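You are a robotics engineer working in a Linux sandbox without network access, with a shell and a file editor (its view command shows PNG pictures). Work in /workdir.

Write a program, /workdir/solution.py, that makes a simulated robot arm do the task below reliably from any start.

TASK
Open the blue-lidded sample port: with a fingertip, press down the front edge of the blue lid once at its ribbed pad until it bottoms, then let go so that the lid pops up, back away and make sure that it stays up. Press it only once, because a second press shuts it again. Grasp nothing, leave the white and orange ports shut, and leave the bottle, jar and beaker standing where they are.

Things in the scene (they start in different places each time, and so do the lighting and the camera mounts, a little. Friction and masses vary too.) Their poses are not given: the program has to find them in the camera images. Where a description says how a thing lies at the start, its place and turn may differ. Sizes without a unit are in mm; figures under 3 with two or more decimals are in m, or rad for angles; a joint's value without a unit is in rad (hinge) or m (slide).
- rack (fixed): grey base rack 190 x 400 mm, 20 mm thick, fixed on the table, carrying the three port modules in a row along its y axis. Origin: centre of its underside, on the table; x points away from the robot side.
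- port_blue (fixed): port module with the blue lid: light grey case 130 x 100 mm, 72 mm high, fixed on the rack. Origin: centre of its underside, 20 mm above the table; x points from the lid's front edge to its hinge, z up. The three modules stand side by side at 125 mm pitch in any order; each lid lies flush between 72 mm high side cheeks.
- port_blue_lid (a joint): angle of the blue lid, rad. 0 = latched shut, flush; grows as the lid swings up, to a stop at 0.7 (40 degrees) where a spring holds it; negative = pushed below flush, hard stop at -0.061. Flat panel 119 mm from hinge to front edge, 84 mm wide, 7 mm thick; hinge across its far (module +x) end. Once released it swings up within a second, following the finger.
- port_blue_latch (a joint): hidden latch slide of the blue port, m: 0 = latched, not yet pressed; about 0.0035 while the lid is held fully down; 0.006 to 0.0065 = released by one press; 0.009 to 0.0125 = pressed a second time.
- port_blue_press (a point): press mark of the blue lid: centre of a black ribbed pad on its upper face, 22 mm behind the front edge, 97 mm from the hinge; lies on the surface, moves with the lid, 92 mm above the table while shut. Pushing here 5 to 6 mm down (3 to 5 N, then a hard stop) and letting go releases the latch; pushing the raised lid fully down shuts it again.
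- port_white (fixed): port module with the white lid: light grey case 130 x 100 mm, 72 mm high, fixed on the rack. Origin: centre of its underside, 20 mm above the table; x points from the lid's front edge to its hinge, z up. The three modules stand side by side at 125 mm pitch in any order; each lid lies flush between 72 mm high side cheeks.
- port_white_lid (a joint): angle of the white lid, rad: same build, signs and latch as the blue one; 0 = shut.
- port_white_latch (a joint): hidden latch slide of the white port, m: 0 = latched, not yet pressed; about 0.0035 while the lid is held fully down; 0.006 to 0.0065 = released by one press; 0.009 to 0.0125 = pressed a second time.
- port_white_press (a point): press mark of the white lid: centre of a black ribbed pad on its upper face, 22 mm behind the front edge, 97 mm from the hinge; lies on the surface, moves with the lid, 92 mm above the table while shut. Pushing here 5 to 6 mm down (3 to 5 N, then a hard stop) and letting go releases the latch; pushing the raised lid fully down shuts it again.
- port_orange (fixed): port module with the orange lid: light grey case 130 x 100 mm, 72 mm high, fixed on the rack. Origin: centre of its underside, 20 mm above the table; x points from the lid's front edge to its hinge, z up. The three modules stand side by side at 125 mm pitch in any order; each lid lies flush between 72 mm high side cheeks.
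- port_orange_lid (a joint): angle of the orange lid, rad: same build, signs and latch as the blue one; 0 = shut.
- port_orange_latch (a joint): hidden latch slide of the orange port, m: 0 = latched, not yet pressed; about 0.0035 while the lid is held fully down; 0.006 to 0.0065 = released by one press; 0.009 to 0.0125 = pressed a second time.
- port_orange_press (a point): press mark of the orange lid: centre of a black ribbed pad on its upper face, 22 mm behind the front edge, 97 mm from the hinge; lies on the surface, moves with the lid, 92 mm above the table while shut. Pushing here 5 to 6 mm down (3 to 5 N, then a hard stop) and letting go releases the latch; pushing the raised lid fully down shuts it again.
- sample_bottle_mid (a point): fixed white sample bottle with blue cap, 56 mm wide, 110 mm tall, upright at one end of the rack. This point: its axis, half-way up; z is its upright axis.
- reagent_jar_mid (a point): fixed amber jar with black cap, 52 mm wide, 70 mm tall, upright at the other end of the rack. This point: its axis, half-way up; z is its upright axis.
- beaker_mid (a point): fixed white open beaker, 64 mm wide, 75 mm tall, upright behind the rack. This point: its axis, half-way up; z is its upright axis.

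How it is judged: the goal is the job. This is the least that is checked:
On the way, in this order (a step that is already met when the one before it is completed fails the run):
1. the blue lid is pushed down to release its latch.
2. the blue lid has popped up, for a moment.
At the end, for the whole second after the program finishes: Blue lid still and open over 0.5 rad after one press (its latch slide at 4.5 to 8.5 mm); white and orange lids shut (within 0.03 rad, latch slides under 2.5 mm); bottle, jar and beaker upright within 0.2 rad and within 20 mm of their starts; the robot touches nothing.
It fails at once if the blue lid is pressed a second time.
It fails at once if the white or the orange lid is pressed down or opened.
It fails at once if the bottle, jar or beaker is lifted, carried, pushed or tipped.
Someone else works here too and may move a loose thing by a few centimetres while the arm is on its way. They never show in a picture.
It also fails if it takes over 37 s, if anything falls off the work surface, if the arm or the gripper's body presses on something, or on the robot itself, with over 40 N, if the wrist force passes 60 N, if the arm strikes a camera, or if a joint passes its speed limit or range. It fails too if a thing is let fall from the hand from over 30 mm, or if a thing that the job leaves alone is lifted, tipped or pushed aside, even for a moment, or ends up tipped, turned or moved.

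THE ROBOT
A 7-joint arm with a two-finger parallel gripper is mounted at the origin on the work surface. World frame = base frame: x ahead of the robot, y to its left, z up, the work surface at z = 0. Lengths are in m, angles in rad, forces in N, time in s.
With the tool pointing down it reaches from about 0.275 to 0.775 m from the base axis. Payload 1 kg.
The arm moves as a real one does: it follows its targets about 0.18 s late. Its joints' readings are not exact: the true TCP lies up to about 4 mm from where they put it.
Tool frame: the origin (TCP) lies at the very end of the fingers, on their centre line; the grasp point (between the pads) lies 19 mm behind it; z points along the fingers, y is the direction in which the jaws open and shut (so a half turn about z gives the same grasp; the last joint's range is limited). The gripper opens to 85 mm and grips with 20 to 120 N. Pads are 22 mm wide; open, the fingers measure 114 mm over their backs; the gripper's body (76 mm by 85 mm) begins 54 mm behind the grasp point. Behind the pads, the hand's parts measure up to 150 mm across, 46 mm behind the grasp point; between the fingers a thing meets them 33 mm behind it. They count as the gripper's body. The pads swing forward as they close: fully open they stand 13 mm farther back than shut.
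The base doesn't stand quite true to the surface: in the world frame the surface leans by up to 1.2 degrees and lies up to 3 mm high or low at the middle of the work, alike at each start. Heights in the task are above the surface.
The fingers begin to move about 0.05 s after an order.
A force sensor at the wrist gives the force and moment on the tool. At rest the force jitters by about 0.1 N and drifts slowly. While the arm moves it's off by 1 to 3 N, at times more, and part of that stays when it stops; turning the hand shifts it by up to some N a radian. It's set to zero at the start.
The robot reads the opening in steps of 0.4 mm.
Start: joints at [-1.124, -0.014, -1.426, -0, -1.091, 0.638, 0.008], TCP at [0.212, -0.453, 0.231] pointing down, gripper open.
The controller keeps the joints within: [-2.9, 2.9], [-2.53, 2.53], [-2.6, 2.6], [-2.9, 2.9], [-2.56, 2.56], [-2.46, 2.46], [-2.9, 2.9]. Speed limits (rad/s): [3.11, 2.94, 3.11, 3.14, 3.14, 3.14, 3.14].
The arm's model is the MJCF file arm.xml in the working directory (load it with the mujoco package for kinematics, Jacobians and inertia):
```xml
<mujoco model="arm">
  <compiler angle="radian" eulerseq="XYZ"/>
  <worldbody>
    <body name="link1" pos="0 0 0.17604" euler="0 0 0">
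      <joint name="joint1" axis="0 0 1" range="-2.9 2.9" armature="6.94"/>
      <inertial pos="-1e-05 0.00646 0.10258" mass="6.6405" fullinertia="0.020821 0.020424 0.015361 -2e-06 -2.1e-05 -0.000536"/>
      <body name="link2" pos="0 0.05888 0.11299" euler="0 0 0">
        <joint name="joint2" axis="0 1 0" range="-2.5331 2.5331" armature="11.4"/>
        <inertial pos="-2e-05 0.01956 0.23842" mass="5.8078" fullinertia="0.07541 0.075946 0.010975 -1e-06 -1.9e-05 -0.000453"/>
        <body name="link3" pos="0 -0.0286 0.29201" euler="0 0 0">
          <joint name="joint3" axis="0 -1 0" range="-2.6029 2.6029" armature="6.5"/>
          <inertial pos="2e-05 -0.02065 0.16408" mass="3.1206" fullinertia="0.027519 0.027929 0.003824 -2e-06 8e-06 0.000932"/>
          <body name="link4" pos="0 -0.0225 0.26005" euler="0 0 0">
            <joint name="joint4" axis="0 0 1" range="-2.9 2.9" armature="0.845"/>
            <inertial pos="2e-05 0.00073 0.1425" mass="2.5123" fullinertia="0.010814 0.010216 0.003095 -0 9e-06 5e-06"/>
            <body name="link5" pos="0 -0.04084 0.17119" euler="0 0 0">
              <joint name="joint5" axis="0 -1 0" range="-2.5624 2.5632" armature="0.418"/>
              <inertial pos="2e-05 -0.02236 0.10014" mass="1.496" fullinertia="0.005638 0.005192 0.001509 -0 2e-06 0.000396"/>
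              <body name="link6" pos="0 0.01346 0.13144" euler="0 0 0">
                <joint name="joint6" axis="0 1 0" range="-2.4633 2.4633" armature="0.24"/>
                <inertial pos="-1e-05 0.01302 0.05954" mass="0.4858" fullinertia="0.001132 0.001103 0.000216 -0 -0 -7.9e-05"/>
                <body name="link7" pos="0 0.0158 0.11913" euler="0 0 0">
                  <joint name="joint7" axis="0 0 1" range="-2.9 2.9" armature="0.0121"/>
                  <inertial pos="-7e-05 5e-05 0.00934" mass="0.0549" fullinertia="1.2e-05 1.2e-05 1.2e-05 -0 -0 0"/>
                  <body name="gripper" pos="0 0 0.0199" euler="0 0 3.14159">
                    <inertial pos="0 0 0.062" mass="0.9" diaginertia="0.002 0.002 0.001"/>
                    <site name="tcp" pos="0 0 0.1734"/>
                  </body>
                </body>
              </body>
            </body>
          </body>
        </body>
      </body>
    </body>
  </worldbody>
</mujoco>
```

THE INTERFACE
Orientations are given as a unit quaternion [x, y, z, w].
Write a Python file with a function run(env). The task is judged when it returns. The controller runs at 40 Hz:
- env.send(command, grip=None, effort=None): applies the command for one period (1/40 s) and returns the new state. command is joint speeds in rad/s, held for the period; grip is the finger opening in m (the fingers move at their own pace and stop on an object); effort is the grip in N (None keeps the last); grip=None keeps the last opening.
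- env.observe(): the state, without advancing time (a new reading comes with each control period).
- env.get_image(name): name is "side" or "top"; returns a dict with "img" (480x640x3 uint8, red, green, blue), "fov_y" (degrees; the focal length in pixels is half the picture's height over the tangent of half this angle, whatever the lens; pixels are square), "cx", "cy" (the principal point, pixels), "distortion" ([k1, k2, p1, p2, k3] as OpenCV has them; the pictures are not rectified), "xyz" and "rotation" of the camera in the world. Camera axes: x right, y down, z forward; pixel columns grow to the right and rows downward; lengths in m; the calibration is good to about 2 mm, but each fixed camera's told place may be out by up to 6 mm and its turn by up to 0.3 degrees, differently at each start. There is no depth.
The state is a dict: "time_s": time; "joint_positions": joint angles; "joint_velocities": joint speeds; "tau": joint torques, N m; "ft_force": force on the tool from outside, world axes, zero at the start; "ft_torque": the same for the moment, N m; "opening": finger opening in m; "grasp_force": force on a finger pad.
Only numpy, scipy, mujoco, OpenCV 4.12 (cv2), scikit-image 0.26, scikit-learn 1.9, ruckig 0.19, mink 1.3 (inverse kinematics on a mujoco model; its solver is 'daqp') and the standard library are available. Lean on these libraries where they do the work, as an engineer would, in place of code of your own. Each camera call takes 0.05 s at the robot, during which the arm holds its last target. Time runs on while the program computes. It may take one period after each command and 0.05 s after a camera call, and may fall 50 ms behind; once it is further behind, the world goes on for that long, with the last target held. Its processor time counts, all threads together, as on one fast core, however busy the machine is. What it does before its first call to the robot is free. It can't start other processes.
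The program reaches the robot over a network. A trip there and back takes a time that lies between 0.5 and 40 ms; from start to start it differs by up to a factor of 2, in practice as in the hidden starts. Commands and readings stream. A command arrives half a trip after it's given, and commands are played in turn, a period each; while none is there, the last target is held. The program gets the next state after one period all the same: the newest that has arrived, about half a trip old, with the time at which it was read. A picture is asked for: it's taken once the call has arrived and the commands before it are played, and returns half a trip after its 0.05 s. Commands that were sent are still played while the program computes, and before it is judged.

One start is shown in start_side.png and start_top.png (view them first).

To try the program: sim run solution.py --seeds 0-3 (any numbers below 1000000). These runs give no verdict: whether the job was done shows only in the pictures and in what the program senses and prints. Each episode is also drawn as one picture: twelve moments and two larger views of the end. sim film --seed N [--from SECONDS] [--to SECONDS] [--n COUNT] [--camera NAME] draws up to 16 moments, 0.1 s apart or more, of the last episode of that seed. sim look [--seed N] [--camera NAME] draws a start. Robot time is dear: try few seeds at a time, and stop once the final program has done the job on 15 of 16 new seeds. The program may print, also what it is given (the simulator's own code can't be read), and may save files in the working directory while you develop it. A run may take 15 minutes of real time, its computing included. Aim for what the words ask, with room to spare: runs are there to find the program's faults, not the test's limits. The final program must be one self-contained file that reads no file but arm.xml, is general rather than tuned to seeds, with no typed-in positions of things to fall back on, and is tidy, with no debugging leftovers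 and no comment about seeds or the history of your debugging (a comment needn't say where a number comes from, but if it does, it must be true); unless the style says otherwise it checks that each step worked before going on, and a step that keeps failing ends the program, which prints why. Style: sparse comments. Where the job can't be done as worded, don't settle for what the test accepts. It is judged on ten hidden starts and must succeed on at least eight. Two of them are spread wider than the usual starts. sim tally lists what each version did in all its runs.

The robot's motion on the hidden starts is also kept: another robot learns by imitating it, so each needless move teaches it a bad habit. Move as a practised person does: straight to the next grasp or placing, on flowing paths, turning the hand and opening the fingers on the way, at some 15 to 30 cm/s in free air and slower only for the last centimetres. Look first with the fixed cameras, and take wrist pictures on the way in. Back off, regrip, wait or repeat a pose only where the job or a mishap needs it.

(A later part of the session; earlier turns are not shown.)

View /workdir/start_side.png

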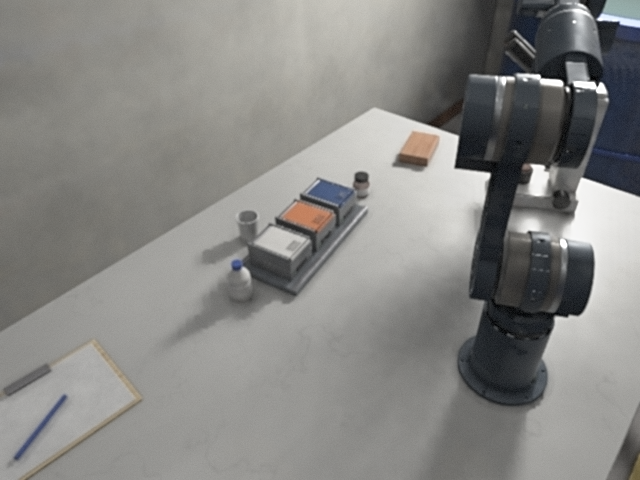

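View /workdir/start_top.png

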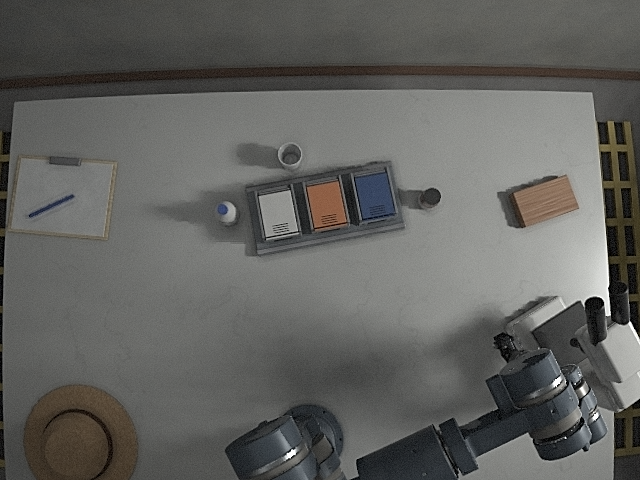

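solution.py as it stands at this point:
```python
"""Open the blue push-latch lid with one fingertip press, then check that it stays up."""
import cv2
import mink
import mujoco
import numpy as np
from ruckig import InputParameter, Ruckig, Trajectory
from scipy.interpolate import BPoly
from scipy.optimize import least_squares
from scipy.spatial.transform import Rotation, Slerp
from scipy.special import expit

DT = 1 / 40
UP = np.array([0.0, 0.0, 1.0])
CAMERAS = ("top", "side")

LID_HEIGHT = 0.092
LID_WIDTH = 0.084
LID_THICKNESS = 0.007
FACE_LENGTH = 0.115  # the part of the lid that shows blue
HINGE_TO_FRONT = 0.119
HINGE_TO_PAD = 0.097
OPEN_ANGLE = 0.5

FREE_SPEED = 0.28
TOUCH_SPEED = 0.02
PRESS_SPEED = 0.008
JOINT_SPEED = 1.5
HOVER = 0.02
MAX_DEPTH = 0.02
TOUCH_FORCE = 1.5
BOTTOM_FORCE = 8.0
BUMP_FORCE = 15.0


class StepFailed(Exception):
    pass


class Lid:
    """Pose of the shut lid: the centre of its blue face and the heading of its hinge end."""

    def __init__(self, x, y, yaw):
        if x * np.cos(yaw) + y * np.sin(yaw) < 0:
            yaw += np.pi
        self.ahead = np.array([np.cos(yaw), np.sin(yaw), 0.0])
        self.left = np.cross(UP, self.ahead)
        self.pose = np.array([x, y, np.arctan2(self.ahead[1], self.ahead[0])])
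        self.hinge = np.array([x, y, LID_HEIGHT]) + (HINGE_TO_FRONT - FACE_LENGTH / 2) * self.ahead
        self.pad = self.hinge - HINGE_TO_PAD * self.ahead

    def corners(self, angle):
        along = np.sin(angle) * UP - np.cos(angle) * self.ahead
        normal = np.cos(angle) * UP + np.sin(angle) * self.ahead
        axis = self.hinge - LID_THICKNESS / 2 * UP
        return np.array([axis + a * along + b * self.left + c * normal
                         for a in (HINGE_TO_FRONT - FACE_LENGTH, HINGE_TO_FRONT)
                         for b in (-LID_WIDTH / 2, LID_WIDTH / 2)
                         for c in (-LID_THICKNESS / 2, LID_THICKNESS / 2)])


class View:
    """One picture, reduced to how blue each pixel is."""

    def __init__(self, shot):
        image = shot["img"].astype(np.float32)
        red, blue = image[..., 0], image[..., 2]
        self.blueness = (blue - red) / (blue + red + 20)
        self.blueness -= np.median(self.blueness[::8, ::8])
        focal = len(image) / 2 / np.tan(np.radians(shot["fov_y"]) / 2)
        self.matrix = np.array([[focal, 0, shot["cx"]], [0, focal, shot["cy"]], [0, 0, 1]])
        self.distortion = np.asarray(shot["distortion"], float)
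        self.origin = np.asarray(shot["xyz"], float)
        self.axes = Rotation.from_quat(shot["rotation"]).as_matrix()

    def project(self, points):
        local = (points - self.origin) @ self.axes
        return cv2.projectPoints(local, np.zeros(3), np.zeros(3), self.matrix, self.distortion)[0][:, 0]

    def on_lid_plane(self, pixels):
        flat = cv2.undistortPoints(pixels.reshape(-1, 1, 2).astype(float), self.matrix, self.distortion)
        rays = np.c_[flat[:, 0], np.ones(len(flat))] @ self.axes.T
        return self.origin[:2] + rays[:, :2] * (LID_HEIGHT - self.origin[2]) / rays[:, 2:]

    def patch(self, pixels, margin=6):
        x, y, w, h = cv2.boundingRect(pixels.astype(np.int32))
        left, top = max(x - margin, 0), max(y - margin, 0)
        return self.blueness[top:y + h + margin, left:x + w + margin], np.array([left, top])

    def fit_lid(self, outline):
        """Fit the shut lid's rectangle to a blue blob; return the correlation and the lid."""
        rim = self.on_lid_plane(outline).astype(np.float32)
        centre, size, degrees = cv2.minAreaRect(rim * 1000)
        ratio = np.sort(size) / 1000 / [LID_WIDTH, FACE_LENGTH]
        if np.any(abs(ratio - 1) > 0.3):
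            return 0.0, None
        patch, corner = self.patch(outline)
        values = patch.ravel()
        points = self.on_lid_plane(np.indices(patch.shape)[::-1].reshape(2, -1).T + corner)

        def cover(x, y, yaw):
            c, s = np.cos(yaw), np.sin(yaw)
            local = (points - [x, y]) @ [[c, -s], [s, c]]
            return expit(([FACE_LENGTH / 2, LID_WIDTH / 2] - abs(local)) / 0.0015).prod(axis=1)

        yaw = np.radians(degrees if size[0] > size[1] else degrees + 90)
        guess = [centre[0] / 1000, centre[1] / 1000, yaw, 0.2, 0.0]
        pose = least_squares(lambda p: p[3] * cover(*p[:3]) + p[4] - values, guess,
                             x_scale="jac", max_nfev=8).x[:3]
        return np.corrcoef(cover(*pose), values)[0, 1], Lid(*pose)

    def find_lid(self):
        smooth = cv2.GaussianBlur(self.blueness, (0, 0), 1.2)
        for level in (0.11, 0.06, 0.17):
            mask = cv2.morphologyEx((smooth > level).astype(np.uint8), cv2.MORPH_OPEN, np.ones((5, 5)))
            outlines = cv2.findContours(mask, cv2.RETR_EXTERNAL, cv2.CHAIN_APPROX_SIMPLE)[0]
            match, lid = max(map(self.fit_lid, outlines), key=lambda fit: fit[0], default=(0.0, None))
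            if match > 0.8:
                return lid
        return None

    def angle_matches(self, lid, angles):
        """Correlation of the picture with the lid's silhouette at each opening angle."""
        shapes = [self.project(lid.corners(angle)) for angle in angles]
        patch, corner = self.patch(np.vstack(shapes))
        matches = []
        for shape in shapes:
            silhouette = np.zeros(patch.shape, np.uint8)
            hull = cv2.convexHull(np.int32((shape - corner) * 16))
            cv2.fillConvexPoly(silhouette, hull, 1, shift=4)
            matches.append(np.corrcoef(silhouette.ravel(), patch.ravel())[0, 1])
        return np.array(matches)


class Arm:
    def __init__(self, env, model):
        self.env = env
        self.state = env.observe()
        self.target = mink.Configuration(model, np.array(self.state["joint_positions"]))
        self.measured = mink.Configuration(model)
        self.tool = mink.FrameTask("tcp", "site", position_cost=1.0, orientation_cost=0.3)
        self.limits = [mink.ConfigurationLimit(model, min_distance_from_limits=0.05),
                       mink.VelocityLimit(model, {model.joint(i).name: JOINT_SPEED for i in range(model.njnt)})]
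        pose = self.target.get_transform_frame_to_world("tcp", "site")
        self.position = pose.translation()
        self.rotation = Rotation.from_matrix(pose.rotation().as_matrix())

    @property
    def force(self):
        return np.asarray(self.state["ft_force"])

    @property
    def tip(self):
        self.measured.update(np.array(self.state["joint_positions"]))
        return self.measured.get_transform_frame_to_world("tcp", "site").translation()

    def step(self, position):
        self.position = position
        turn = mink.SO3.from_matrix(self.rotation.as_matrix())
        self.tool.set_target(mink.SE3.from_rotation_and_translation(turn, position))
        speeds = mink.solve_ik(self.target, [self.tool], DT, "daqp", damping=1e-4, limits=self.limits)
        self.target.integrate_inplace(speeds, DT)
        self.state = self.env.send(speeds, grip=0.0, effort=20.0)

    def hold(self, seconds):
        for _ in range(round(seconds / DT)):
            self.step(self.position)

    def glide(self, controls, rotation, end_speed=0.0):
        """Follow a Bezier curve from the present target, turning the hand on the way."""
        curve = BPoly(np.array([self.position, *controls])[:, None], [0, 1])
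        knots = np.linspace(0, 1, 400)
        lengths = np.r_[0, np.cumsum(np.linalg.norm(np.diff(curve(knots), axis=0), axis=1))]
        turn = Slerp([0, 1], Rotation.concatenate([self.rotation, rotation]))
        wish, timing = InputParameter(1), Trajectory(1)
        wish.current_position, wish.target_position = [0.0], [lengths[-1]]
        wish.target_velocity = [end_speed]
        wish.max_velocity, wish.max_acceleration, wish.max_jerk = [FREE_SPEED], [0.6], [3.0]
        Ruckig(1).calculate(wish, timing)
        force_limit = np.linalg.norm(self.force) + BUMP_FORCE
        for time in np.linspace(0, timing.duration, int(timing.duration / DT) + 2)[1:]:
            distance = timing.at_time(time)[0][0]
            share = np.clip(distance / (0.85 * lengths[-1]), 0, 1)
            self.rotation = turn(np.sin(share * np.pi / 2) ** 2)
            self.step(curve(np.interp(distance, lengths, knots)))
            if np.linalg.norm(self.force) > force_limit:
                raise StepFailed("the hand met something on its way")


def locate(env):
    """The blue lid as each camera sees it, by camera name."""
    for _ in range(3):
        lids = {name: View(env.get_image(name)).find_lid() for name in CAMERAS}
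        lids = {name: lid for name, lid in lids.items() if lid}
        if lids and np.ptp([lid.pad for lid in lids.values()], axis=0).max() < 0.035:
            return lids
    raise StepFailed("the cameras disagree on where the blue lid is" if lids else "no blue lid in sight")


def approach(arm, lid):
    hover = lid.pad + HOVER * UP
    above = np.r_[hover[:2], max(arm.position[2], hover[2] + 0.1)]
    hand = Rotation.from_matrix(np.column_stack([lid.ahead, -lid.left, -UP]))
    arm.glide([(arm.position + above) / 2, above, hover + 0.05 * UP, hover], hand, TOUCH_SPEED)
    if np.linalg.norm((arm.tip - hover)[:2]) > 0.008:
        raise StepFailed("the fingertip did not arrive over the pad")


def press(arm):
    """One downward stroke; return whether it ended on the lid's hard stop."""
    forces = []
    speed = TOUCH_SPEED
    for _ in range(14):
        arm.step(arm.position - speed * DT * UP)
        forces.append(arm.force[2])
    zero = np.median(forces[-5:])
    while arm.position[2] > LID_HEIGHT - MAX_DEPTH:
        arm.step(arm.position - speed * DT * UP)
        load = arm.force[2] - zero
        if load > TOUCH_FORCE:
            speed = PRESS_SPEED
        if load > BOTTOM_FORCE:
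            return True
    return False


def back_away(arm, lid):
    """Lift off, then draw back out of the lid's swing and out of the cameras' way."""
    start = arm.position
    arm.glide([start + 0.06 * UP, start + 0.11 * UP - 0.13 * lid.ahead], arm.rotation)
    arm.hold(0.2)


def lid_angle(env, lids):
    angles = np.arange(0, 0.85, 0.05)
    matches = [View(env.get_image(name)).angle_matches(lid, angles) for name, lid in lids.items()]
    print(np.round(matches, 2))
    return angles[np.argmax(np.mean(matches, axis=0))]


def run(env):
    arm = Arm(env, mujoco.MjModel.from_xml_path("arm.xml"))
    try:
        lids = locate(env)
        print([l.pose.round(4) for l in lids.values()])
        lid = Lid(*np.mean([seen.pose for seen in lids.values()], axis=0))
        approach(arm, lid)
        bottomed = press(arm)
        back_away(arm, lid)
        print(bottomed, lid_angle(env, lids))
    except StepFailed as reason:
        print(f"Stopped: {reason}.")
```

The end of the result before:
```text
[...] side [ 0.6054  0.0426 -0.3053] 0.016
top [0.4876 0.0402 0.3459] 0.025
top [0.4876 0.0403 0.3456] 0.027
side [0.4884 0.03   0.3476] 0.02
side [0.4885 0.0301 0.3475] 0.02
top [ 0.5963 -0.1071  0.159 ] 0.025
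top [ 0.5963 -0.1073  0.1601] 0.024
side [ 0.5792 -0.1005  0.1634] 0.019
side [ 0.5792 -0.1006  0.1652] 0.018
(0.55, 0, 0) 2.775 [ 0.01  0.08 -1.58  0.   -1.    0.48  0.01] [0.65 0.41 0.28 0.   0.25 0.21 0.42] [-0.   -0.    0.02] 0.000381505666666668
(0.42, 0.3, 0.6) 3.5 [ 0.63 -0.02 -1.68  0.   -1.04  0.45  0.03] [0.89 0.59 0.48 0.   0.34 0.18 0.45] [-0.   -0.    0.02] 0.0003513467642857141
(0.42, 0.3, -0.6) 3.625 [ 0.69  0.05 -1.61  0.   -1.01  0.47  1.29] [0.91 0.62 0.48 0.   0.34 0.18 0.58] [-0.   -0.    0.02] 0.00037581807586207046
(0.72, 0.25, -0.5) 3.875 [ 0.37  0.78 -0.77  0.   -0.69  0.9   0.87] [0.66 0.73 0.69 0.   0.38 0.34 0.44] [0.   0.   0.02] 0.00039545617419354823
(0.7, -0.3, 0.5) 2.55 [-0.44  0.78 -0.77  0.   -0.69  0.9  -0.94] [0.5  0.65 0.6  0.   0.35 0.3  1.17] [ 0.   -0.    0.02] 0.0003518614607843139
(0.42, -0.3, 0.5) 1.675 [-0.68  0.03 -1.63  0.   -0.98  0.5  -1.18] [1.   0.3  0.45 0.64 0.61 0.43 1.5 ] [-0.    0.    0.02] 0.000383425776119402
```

```bash
cd /workdir; cat solution.py tail.py > dev.py; sim run dev.py --seeds 2-3
cat > l.py <<'E'
import pickle,sys,numpy as np,mujoco
m=mujoco.MjModel.from_xml_path('arm.xml');D=mujoco.MjData(m)
def fk(q): D.qpos[:]=q;mujoco.mj_kinematics(m,D);return D.site_xpos[0].copy()
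log,im=pickle.load(open(sys.argv[1],'rb'));q=log[0][1]['joint_positions'].copy()
for i,(c,s) in enumerate(log):
    q+=c/40;p=fk(q)
    if p[2]<.15 or i%10==0: print(i,round(s['time_s'],3),(p*1e3).round(1),(fk(s['joint_positions'])*1e3).round(1),s['ft_force'].round(1),s['opening'])
E
ls logs pics; python l.py $(ls logs/*|head -1)
```

```text
seed 2: ran (7.67 s)
  peaks (forces smoothed over 0.04 s; joint_speed as a share of its limit): {'wrist_N': 11.9, 'joint_speed': 0.22}
  printed:
    [array([ 0.6079,  0.0352, -0.3091]), array([ 0.6053,  0.0426, -0.3054])]
    [[0.69 0.7  0.71 0.71 0.72 0.73 0.74 0.76 0.78 0.8  0.83 0.85 0.87 0.89
      0.87 0.83 0.79]
     [0.32 0.35 0.36 0.39 0.41 0.43 0.46 0.48 0.5  0.53 0.55 0.59 0.65 0.68
      0.6  0.41 0.26]]
    True 0.65
    logs/0.35462.pkl
seed 3: ran (7.39 s)
  peaks (forces smoothed over 0.04 s; joint_speed as a share of its limit): {'wrist_N': 12.9, 'joint_speed': 0.25}
  printed:
    [array([ 0.5521, -0.0169,  0.135 ]), array([ 0.5509, -0.0179,  0.1324])]
    [[0.76 0.76 0.77 0.77 0.78 0.79 0.8  0.82 0.83 0.86 0.88 0.9  0.92 0.93
      0.91 0.88 0.82]
     [0.32 0.32 0.33 0.33 0.34 0.34 0.34 0.33 0.3  0.3  0.29 0.31 0.34 0.36
      0.32 0.2  0.08]]
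    True 0.65
    logs/0.36766.pkl
seed 2 drawn, picture: /workdir/pics/film_6_2.png
seed 3 drawn, picture: /workdir/pics/film_6_3.png
2 run
logs:
0.35462.pkl
0.36766.pkl

pics:
film_6_2.png
film_6_3.png
look_1.png
look_2.png
look_3.png
v.png
0 0.175 [ 212.3 -452.3  230.7] [ 212.3 -452.3  230.7] [-0.  -0.2  0.1] 0.085536
10 0.425 [ 218.2 -444.1  230.7] [ 212.4 -452.3  230.7] [-0.4 -0.2 -0.2] 0.059136
20 0.675 [ 244.2 -407.9  230.7] [ 223.2 -438.1  230.8] [-0.3  0.  -0.7] 0.020064
30 0.925 [ 284.  -352.4  230.4] [ 253.7 -395.8  231.3] [-0.4 -0.6  0.7] 0.0
40 1.175 [ 324.8 -295.7  229.7] [ 293.7 -340.5  231.2] [-1.1 -0.7 -0.2] 0.0
50 1.425 [ 365.5 -239.   228. ] [ 334.3 -283.9  230.3] [ 0.3 -1.3 -1.7] 0.0
60 1.675 [ 406.2 -182.4  225.1] [ 373.9 -226.6  229.3] [ 0.5  0.4 -0.3] 0.0
70 1.925 [ 446.8 -125.8  220.1] [ 412.6 -169.4  224.6] [-1.7 -0.1  0.2] 0.0
80 2.175 [487.2 -69.5 211.7] [ 453.4 -113.3  219.4] [ 0.3  1.8 -0.1] 0.0
90 2.425 [526.9 -14.2 196.7] [493.6 -57.4 210.2] [-0.7  2.   0.7] 0.0
100 2.675 [562.1  34.8 165.5] [533.   -2.8 193.1] [-0.9  1.1 -0.5] 0.0
104 2.775 [569.7  45.4 147.1] [547.7  17.3 181.7] [ 0.5  2.4 -0.8] 0.0
105 2.8 [570.7  46.7 142.6] [550.9  21.9 178.2] [-0.3  1.  -1.2] 0.0
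106 2.825 [571.4  47.8 138.4] [553.6  26.2 174.5] [-1.2  0.9 -1. ] 0.0
107 2.85 [571.9  48.5 134.5] [556.   30.2 170.5] [-0.3  1.9  0.1] 0.0
108 2.875 [572.3  48.9 130.8] [558.   33.7 166.3] [-0.4  1.7 -0.2] 0.0
109 2.9 [572.5  49.2 127.6] [560.1  36.9 161.9] [-0.7  2.4 -0.4] 0.0
110 2.925 [572.6  49.4 124.7] [561.9  39.7 157.5] [-0.2  2.4 -0.7] 0.0
111 2.95 [572.7  49.5 122.1] [563.7  42.  153.4] [-0.3  0.7 -0.5] 0.0
112 2.975 [572.7  49.6 120. ] [565.6  44.  149.6] [ 0.4  0.8 -0.1] 0.0
113 3.0 [572.8  49.6 118.1] [567.5  45.6 146.2] [0.6 0.8 0.4] 0.0
114 3.025 [572.8  49.6 116.7] [569.2  46.8 142.9] [ 0.7  0.6 -0.3] 0.0
115 3.05 [572.8  49.7 115.5] [570.6  47.6 139.6] [0.6 0.1 0.4] 0.0
116 3.075 [572.8  49.7 114.5] [571.5  48.2 136.4] [ 0.5  0.9 -0.2] 0.0
117 3.1 [572.8  49.7 113.7] [572.1  48.6 133.2] [ 0.7  1.3 -0.6] 0.0
118 3.125 [572.8  49.7 113.1] [572.4  48.8 130.2] [ 0.3  0.8 -0.4] 0.0
119 3.15 [572.8  49.7 112.5] [572.4  48.9 127.3] [1.1 0.6 0.3] 0.0
120 3.175 [572.8  49.7 112. ] [572.3  49.  124.7] [ 0.3  0.3 -0.2] 0.0
121 3.2 [572.8  49.7 111.5] [572.3  49.  122.5] [-0.3  0.3 -0.1] 0.0
122 3.225 [572.8  49.7 111. ] [572.2  49.  120.5] [ 0.2 -0.  -0.5] 0.0
123 3.25 [572.8  49.7 110.5] [572.2  49.  118.9] [-0.2  0.3 -0.2] 0.0
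124 3.275 [572.8  49.7 110. ] [572.2  49.  117.5] [-0.   0.5 -0.8] 0.0
125 3.3 [572.8  49.7 109.5] [572.4  49.  116.4] [ 0.4  0.1 -0. ] 0.0
126 3.325 [572.8  49.7 109. ] [572.5  49.  115.6] [0.4 0.2 0.3] 0.0
127 3.35 [572.8  49.7 108.5] [572.8  49.  114.8] [0.7 0.2 0.4] 0.0
128 3.375 [572.8  49.7 108. ] [573.   49.  114.2] [0.2 0.4 0.6] 0.0
129 3.4 [572.8  49.7 107.5] [573.2  49.1 113.7] [0.4 0.6 0.1] 0.0
130 3.425 [572.8  49.7 107. ] [573.4  49.2 113.1] [0.4 0.4 0.2] 0.0
131 3.45 [572.8  49.7 106.5] [573.5  49.3 112.6] [-0.1  0.8  0.1] 0.0
132 3.475 [572.8  49.7 106. ] [573.6  49.4 112. ] [-0.   0.6  0.3] 0.0
133 3.5 [572.8  49.7 105.5] [573.6  49.4 111.5] [0.2 0.5 0.4] 0.0
134 3.525 [572.8  49.7 105. ] [573.6  49.5 110.9] [0.5 0.4 0.2] 0.0
135 3.55 [572.8  49.7 104.5] [573.6  49.5 110.2] [0.5 0.5 0.3] 0.0
136 3.575 [572.8  49.7 104. ] [573.6  49.6 109.6] [0.4 0.8 0.6] 0.0
137 3.6 [572.8  49.7 103.5] [573.6  49.6 109. ] [0.2 0.5 0.7] 0.0
138 3.625 [572.8  49.7 103. ] [573.5  49.6 108.3] [ 0.3 -0.   0.3] 0.0
139 3.65 [572.8  49.7 102.5] [573.5  49.6 107.7] [0.2 0.2 0.1] 0.0
140 3.675 [572.8  49.7 102. ] [573.4  49.7 107.1] [-0.1  0.   0.4] 0.0
141 3.7 [572.8  49.7 101.5] [573.4  49.7 106.5] [0.  0.3 0.4] 0.0
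142 3.725 [572.8  49.7 101. ] [573.4  49.7 105.9] [-0.3  0.4  0.5] 0.0
143 3.75 [572.8  49.7 100.5] [573.3  49.7 105.4] [-0.4  0.8  0.6] 0.0
144 3.775 [572.8  49.7 100. ] [573.3  49.7 104.8] [-0.4  1.   0.4] 0.0
145 3.8 [572.8  49.7  99.5] [573.3  49.7 104.3] [0.1 0.9 0.8] 0.0
146 3.825 [572.8  49.7  99. ] [573.3  49.7 103.7] [-0.1  0.8  0.6] 0.0
147 3.85 [572.8  49.7  98.5] [573.3  49.7 103.2] [-0.2  0.9  1. ] 0.0
148 3.875 [572.8  49.7  98. ] [573.3  49.7 102.7] [-0.1  1.   0.6] 0.0
149 3.9 [572.8  49.7  97.5] [573.3  49.7 102.2] [-0.   0.8  0.5] 0.0
150 3.925 [572.8  49.7  97. ] [573.3  49.7 101.6] [0.2 1.  0.7] 0.0
151 3.95 [572.8  49.7  96.5] [573.3  49.7 101.1] [0.3 0.9 0.6] 0.0
152 3.975 [572.8  49.7  96. ] [573.3  49.7 100.6] [0.1 0.9 0.3] 0.0
153 4.0 [572.8  49.7  95.5] [573.3  49.7 100.1] [0.4 1.1 0.3] 0.0
154 4.025 [572.8  49.7  95. ] [573.3  49.7  99.6] [ 0.3  0.4 -0.2] 0.0
155 4.05 [572.8  49.7  94.5] [573.3  49.7  99.1] [ 0.8  0.1 -0. ] 0.0
156 4.075 [572.8  49.7  94. ] [573.3  49.7  98.6] [0.8 0.4 0. ] 0.0
157 4.1 [572.8  49.7  93.5] [573.3  49.7  98.1] [0.5 0.3 0.1] 0.0
158 4.125 [572.8  49.7  93. ] [573.3  49.7  97.6] [-0.1  0.3  0.5] 0.0
159 4.15 [572.8  49.7  92.5] [573.3  49.7  97.1] [-0.2  0.6  0.3] 0.0
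160 4.175 [572.8  49.7  92. ] [573.3  49.7  96.6] [-0.5  0.6  0.4] 0.0
161 4.2 [572.8  49.7  91.5] [573.3  49.7  96.1] [-0.3  0.7  0.5] 0.0
162 4.225 [572.8  49.7  91. ] [573.3  49.7  95.6] [0.2 0.9 0.4] 0.0
163 4.25 [572.8  49.7  90.5] [573.3  49.7  95.1] [-0.4  1.   2.6] 0.0
164 4.275 [572.8  49.7  90.3] [573.3  49.7  94.7] [-0.1  1.1  2.8] 0.0
165 4.3 [572.8  49.7  90.1] [573.3  49.7  94.2] [-0.2  1.   2.9] 0.0
166 4.325 [572.8  49.7  89.9] [573.3  49.7  93.8] [-0.3  1.1  2.7] 0.0
167 4.35 [572.8  49.7  89.7] [573.2  49.7  93.4] [-0.7  1.3  2.8] 0.0
168 4.375 [572.8  49.7  89.5] [573.2  49.7  92.9] [-0.8  1.4  3.1] 0.0
169 4.4 [572.8  49.7  89.3] [573.2  49.7  92.5] [-0.5  1.5  2.8] 0.0
170 4.425 [572.8  49.7  89.1] [573.2  49.7  92.1] [-0.9  1.5  3.6] 0.0
171 4.45 [572.8  49.7  88.9] [573.2  49.7  91.7] [-0.4  1.9  3.5] 0.0
172 4.475 [572.8  49.7  88.7] [573.2  49.7  91.4] [-0.8  2.   3.7] 0.0
173 4.5 [572.8  49.7  88.5] [573.2  49.7  91.1] [-0.8  2.3  3.6] 0.0
174 4.525 [572.8  49.7  88.3] [573.2  49.7  90.8] [-0.8  1.8  3.5] 0.0
175 4.55 [572.8  49.7  88.1] [573.2  49.7  90.5] [-0.6  1.8  3.4] 0.0
176 4.575 [572.8  49.7  87.9] [573.2  49.7  90.3] [-0.6  2.2  3.8] 0.0
177 4.6 [572.8  49.7  87.7] [573.2  49.7  90.1] [-0.7  1.7  3.6] 0.0
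178 4.625 [572.8  49.7  87.5] [573.2  49.7  89.9] [-0.7  1.5  3.4] 0.0
179 4.65 [572.8  49.7  87.3] [573.2  49.7  89.7] [-1.   1.4  5.9] 0.0
180 4.675 [572.8  49.7  87.1] [573.3  49.7  89.6] [-1.6  1.6  8.4] 0.0
181 4.7 [572.8  49.7  87.1] [573.3  49.7  89.5] [-2.2  1.6  9.5] 0.0
182 4.725 [572.8  49.7  87.2] [573.3  49.7  89.5] [-2.2  1.6 10. ] 0.0
183 4.75 [572.8  49.7  87.3] [573.3  49.7  89.5] [-2.6  1.8  9.8] 0.0
184 4.775 [572.8  49.7  87.6] [573.3  49.7  89.4] [-2.   1.7 10.4] 0.0
185 4.8 [572.8  49.7  88. ] [573.3  49.7  89.4] [-2.6  1.8 11.4] 0.0
186 4.825 [572.8  49.7  88.7] [573.3  49.7  89.3] [-2.7  1.9 11.6] 0.0
187 4.85 [572.7  49.7  89.7] [573.3  49.7  89.3] [-2.7  1.8 11.8] 0.0
188 4.875 [572.7  49.7  91. ] [573.3  49.7  89.3] [-2.7  1.5 11.9] 0.0
189 4.9 [572.5  49.7  92.6] [573.3  49.7  89.3] [-3.   1.8 11.7] 0.0
190 4.925 [572.3  49.8  94.6] [573.3  49.7  89.3] [-2.8  1.6 11.9] 0.0
191 4.95 [571.9  49.9  97. ] [573.3  49.7  89.3] [-2.9  1.9 11.8] 0.0
192 4.975 [571.4  50.1  99.6] [573.3  49.7  89.3] [-2.9  1.6 11.8] 0.0
193 5.0 [570.7  50.3 102.6] [573.3  49.7  89.3] [-2.7  1.8 11.7] 0.0
194 5.025 [569.6  50.7 106. ] [573.3  49.8  89.3] [-2.4  0.7 11.8] 0.0
195 5.05 [568.3  51.1 109.5] [573.3  49.8  89.3] [-2.6  0.1 11.7] 0.0
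196 5.075 [566.6  51.6 113.4] [573.2  49.8  89.5] [ 0.3 -1.   8.4] 0.0
197 5.1 [564.5  52.3 117.4] [573.1  49.9  89.9] [ 3.7 -1.9  2.1] 0.0
198 5.125 [562.   53.1 121.6] [572.6  50.   90.6] [ 3.  -0.2  1.1] -0.0
199 5.15 [559.1  54.  125.9] [571.5  50.1  91.9] [ 2.2 -0.2  0.6] -0.0
200 5.175 [555.7  55.1 130.3] [569.8  50.2  93.7] [ 1.8  0.1 -0.4] 0.0
201 5.2 [551.9  56.3 134.7] [567.7  50.5  96.3] [ 0.5  0.5 -2.3] 0.0
202 5.225 [547.7  57.6 139. ] [565.7  50.8  99.5] [ 0.9  0.2 -1.1] 0.0
203 5.25 [543.2  59.  143.3] [563.9  51.3 103.5] [ 1.1  0.7 -0.8] 0.0
204 5.275 [538.4  60.6 147.5] [562.5  52.  108.1] [ 0.7  0.7 -0.2] 0.0
210 5.425 [506.4  70.7 169.6] [549.1  58.9 139.6] [0.4 1.7 0.4] 0.0
220 5.675 [462.8  84.5 191.3] [497.5  74.7 175.5] [ 0.5  0.3 -0.4] 0.0
230 5.925 [449.1  88.9 197. ] [461.   86.4 194. ] [-1.2 -0.1  0.7] 0.0
240 6.175 [448.9  89.  197.1] [450.6  88.9 197.3] [0.2 1.  0.3] 0.0
```

View /workdir/pics/film_6_2.png

```bash
cd /workdir; sim film --seed 2 --from 4.2 --to 5.7 --n 12 --camera side
cat > e.py <<'E'
import pickle,sys,cv2,numpy as np,solution as S
T=[]
for f in sys.argv[1:]:
    log,im=pickle.load(open(f,'rb'))
    for n in('top','side'):
        ims=[r for k,_,r in im if k==n];v=S.View(ims[0]);l=v.find_lid() or S.View(im[0][2]).find_lid()
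        c=v.project(l.corners(.3)).mean(0)
        t=cv2.resize(cv2.getRectSubPix(ims[-1]['img'],(150,150),tuple(c)),None,fx=2,fy=2,interpolation=cv2.INTER_CUBIC)
        cv2.putText(t,f[5:-4],(3,14),0,.5,(255,255,0));T.append(t)
while len(T)%6:T.append(T[0]*0)
cv2.imwrite('pics/e.png',np.vstack([np.hstack(T[i:i+6]) for i in range(0,len(T),6)])[...,::-1])
E
python e.py logs/*
```

View /workdir/pics/e.png

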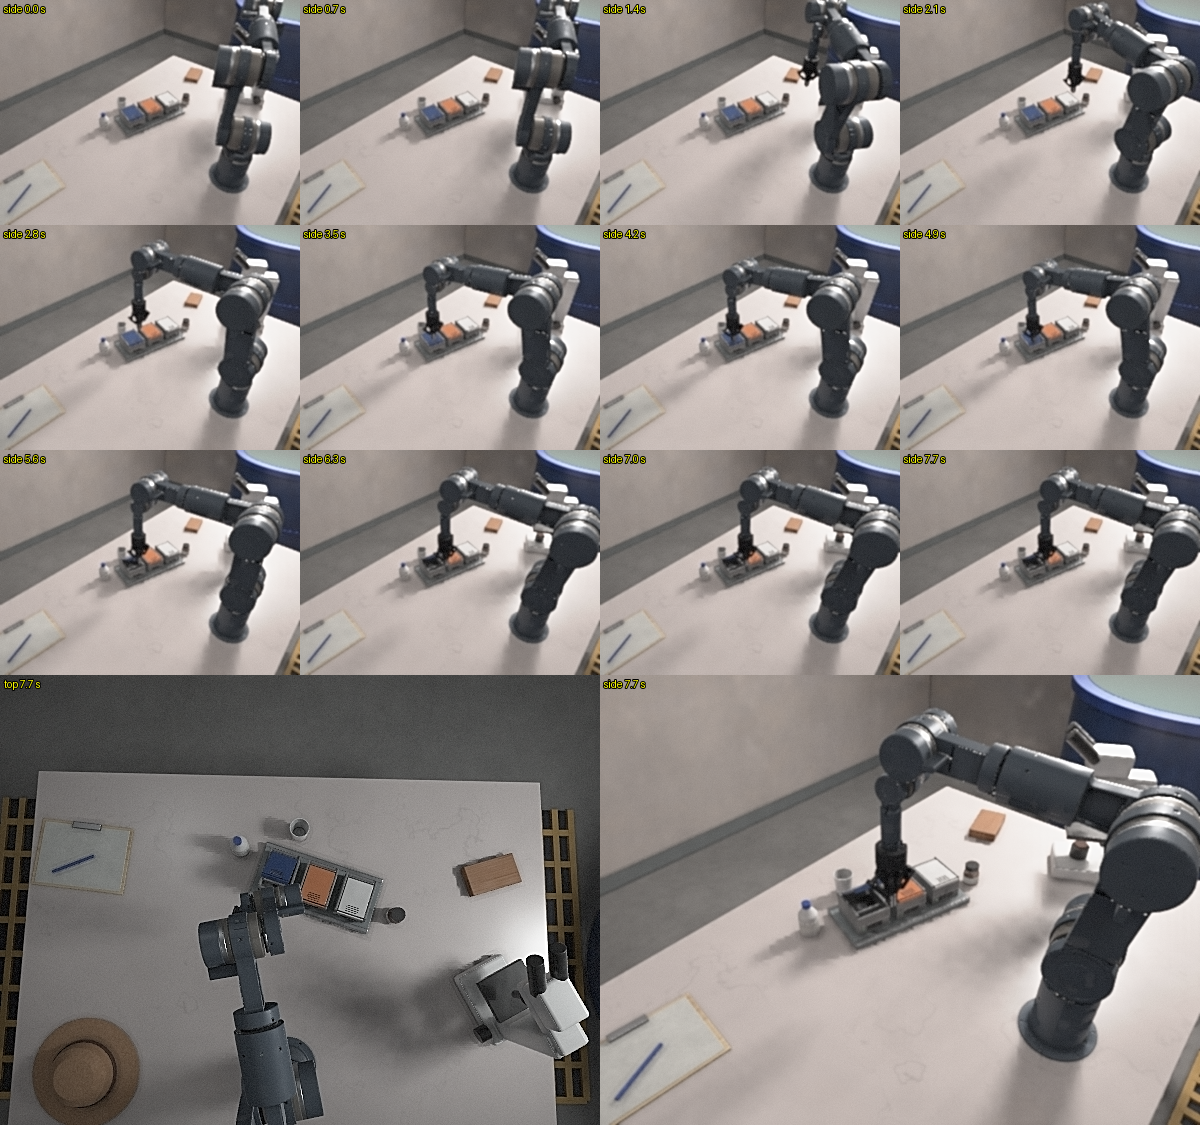

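```text
picture: /workdir/pics/part_0_2.png
```

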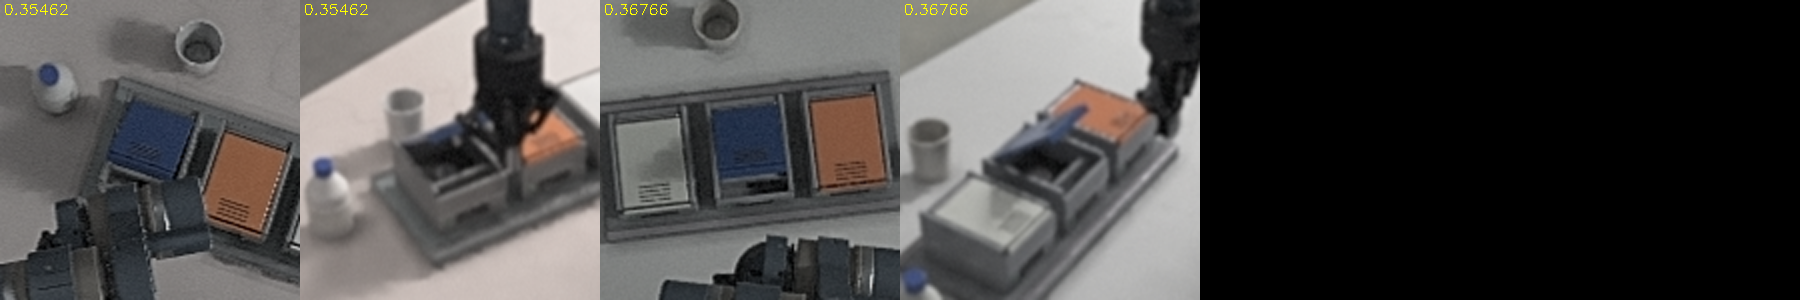

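```bash
cd /workdir; python - <<'E'
s=open('solution.py').read()
s=s[:s.index('def locate(env)')]
s=s.replace("HOVER = 0.02\n","HOVER = 0.015\n").replace("MAX_DEPTH = 0.02\n","MAX_DEPTH = 0.022\nMIN_STROKE = 0.003\n")
s=s.replace("BUMP_FORCE = 15.0\n","BUMP_FORCE = 15.0\n\nLIFT = 0.11\nWRIST_HEIGHT = 0.35  # above the fingertip\nWRIST_CLEARANCE = 0.08\nMIN_REACH = 0.29\n")
s+='''def locate(env):
    """The blue lid as each camera sees it, by camera name; the top one settles a dispute."""
    for _ in range(3):
        found = {name: View(env.get_image(name)).find_lid() for name in CAMERAS}
        trusted = found["top"] or found["side"]
        if trusted:
            return {name: lid for name, lid in found.items()
                    if lid and np.linalg.norm(lid.pad - trusted.pad) < 0.035}
    raise StepFailed("no blue lid in sight")


def approach(arm, lid):
    hover = lid.pad + HOVER * UP
    above = np.r_[hover[:2], max(arm.position[2], hover[2] + 0.1)]
    hand = Rotation.from_matrix(np.column_stack([lid.ahead, -lid.left, -UP]))
    arm.glide([(arm.position + above) / 2, above, hover + 0.05 * UP, hover], hand, TOUCH_SPEED)
    if np.linalg.norm((arm.tip - hover)[:2]) > 0.008:
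        raise StepFailed("the fingertip did not arrive over the pad")


def press(arm):
    """Push down once; return the travel from first touch to the hard stop, 0 if there is none."""
    speed, touch_height, forces = TOUCH_SPEED, None, []
    # The force sensor is zeroed on the way down, once the lagging arm has braked.
    for _ in range(12):
        arm.step(arm.position - speed * DT * UP)
        forces.append(arm.force[2])
    zero = np.median(forces[-5:])
    while arm.position[2] > LID_HEIGHT - MAX_DEPTH:
        arm.step(arm.position - speed * DT * UP)
        load = arm.force[2] - zero
        if load > TOUCH_FORCE and touch_height is None:
            speed, touch_height = PRESS_SPEED, arm.tip[2]
        if load > BOTTOM_FORCE:
            return touch_height - arm.tip[2]
    return 0.0


def back_away(arm, eye):
    """Lift off and draw back until clear of the lid's swing and of the line of sight from eye."""
    start = arm.position
    reach = np.linalg.norm(start[:2])
    outward = np.r_[start[:2] / reach, 0]
    sight = (eye - start) * (LIFT + WRIST_HEIGHT) / (eye - start)[2]
    back = min(max(WRIST_CLEARANCE - sight @ outward, WRIST_CLEARANCE), reach - MIN_REACH)
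    arm.glide([start + 0.3 * LIFT * UP, start + 0.7 * LIFT * UP, start + LIFT * UP - back * outward],
              arm.rotation)


def lid_angle(env, lids):
    """The opening angle that best explains the pictures; NaN if none shows the lid."""
    angles = np.arange(0, 0.85, 0.05)
    matches = [View(env.get_image(name)).angle_matches(lid, angles) for name, lid in lids.items()]
    return angles[np.argmax(np.mean(matches, axis=0))] if np.max(matches) > 0.5 else np.nan


def confirm_open(env, arm, lids):
    """Wait for two looks in a row that show the lid up at the same angle."""
    angle = np.nan
    for _ in range(6):
        arm.hold(0.25)
        before, angle = angle, lid_angle(env, lids)
        if before > OPEN_ANGLE and angle > OPEN_ANGLE and abs(angle - before) < 0.08:
            return angle
    if np.isnan(angle):
        raise StepFailed("the blue lid cannot be seen after the press")
    raise StepFailed(f"the lid is not staying up ({angle:.2f} rad) and may not be pressed twice")


def run(env):
    arm = Arm(env, mujoco.MjModel.from_xml_path("arm.xml"))
    try:
        sightings, eye = locate(env)
        lid = Lid(*np.mean([seen.pose for seen in sightings.values()], axis=0))
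        approach(arm, lid)
        stroke = press(arm)
        back_away(arm, eye)
        if stroke < MIN_STROKE:
            raise StepFailed("the lid was not felt to give way and bottom")
        angle = confirm_open(env, arm, {name: sightings.get(name, lid) for name in CAMERAS})
        print(f"Done: pressed {stroke * 1000:.1f} mm, the blue lid stays up at about {angle:.2f} rad.")
    except StepFailed as reason:
        print(f"Stopped: {reason}.")
'''
s=s.replace('''    """The blue lid as each camera sees it, by camera name; the top one settles a dispute."""
    for _ in range(3):
        found = {name: View(env.get_image(name)).find_lid() for name in CAMERAS}
        trusted = found["top"] or found["side"]
        if trusted:
            return {name: lid for name, lid in found.items()
                    if lid and np.linalg.norm(lid.pad - trusted.pad) < 0.035}
''','''    """Return the blue lid as each camera sees it, and the top camera's position."""
    for _ in range(3):
        views = {name: View(env.get_image(name)) for name in CAMERAS}
        found = {name: view.find_lid() for name, view in views.items()}
        trusted = found["top"] or found["side"]
        if trusted:
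            agreeing = {name: lid for name, lid in found.items()
                        if lid and np.linalg.norm(lid.pad - trusted.pad) < 0.035}
            return agreeing, views["top"].origin
''')
open('solution.py','w').write(s)
E
cat > a.py <<'E'
import pickle,sys,numpy as np,solution as S,mujoco,cv2
m=mujoco.MjModel.from_xml_path('arm.xml');D=mujoco.MjData(m)
def fk(q): D.qpos[:]=q;mujoco.mj_kinematics(m,D);return D.site_xpos[0].copy()
best=[];o=S.View.fit_lid
def w(s,x):
    r=o(s,x);best.append(r[0]);return r
S.View.fit_lid=w
for f in sys.argv[1:]:
    log,im=pickle.load(open(f,'rb'));L={};q=[]
    for n,_,r in im[:2]:
        best.clear();L[n]=S.View(r).find_lid();q.append(np.round(sorted(best+[0,0])[-2:],2))
    class E:
        def get_image(s,n):return im[n=='side'][2]
    F=np.array([s['ft_force'] for _,s in log]);z=np.array([fk(s['joint_positions'])[2] for _,s in log]);k=z.argmin()
    up=k+np.argmax(z[k:]>z[k]+.008)
    print(f[5:],L['top'].pose.round(3),'diff',L['side'] and ((L['side'].pose-L['top'].pose)*1e3).round(0),*q,'shut->',S.lid_angle(E(),{n:l or L['top'] for n,l in L.items()}),'zmin',round(z[k]*1e3,1),'Fafter',np.linalg.norm(F[up:],axis=1).max().round(1),len(im))
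E
rm logs/*; cat solution.py tail.py > dev.py; sim run dev.py --seeds 4-9 | grep -v drawn; python a.py logs/*; python e.py logs/*
```

View /workdir/pics/e.png

View /workdir/pics/part_0_2.png

```text
seed 4: ran (8.26 s)
  peaks (forces smoothed over 0.04 s; joint_speed as a share of its limit): {'wrist_N': 13.32, 'joint_speed': 0.27}
  printed:
    Done: pressed 6.5 mm, the blue lid stays up at about 0.65 rad.
    logs/0.34424.pkl
seed 5: ran (7.96 s)
  peaks (forces smoothed over 0.04 s; joint_speed as a share of its limit): {'wrist_N': 12.07, 'joint_speed': 0.26}
  printed:
    Done: pressed 6.0 mm, the blue lid stays up at about 0.65 rad.
    logs/0.35304.pkl
seed 6: ran (7.15 s)
  peaks (forces smoothed over 0.04 s; joint_speed as a share of its limit): {'wrist_N': 13.48, 'joint_speed': 0.28}
  printed:
    Done: pressed 6.0 mm, the blue lid stays up at about 0.65 rad.
    logs/0.38023.pkl
seed 7: ran (8.75 s)
  peaks (forces smoothed over 0.04 s; joint_speed as a share of its limit): {'wrist_N': 12.62, 'joint_speed': 0.27}
  printed:
    Done: pressed 6.0 mm, the blue lid stays up at about 0.65 rad.
    logs/0.33983.pkl
seed 8: ran (7.81 s)
  peaks (forces smoothed over 0.04 s; joint_speed as a share of its limit): {'wrist_N': 15.72, 'joint_speed': 0.26}
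  printed:
    Done: pressed 6.2 mm, the blue lid stays up at about 0.65 rad.
    logs/0.37508.pkl
seed 9: ran (7.72 s)
  peaks (forces smoothed over 0.04 s; joint_speed as a share of its limit): {'wrist_N': 13.81, 'joint_speed': 0.25}
  printed:
    Done: pressed 5.9 mm, the blue lid stays up at about 0.65 rad.
    logs/0.35356.pkl
6 run
0.33983.pkl [ 0.542  0.294 -0.319] diff [-1.  8. -4.] [0.   0.89] [0.   0.94] shut-> 0.05 zmin 89.8 Fafter 3.0 6
0.34424.pkl [ 0.639  0.065 -0.05 ] diff [-4.  9. 15.] [0.   0.93] [0.   0.97] shut-> 0.05 zmin 88.4 Fafter 4.3 6
0.35304.pkl [ 0.586  0.04  -0.407] diff [-2.  4.  3.] [0.   0.88] [0.   0.91] shut-> 0.05 zmin 88.9 Fafter 2.5 6
0.35356.pkl [0.525 0.046 0.078] diff [-16.  13.   8.] [0.   0.94] [0.   0.88] shut-> 0.05 zmin 89.4 Fafter 3.1 6
0.37508.pkl [0.442 0.121 0.14 ] diff [-5. -6. 19.] [0.   0.94] [0.  0.9] shut-> 0.05 zmin 89.7 Fafter 5.2 6
0.38023.pkl [ 0.547 -0.233  0.144] diff None [0.   0.95] [0 0] shut-> 0.0 zmin 88.9 Fafter 4.5 6
```

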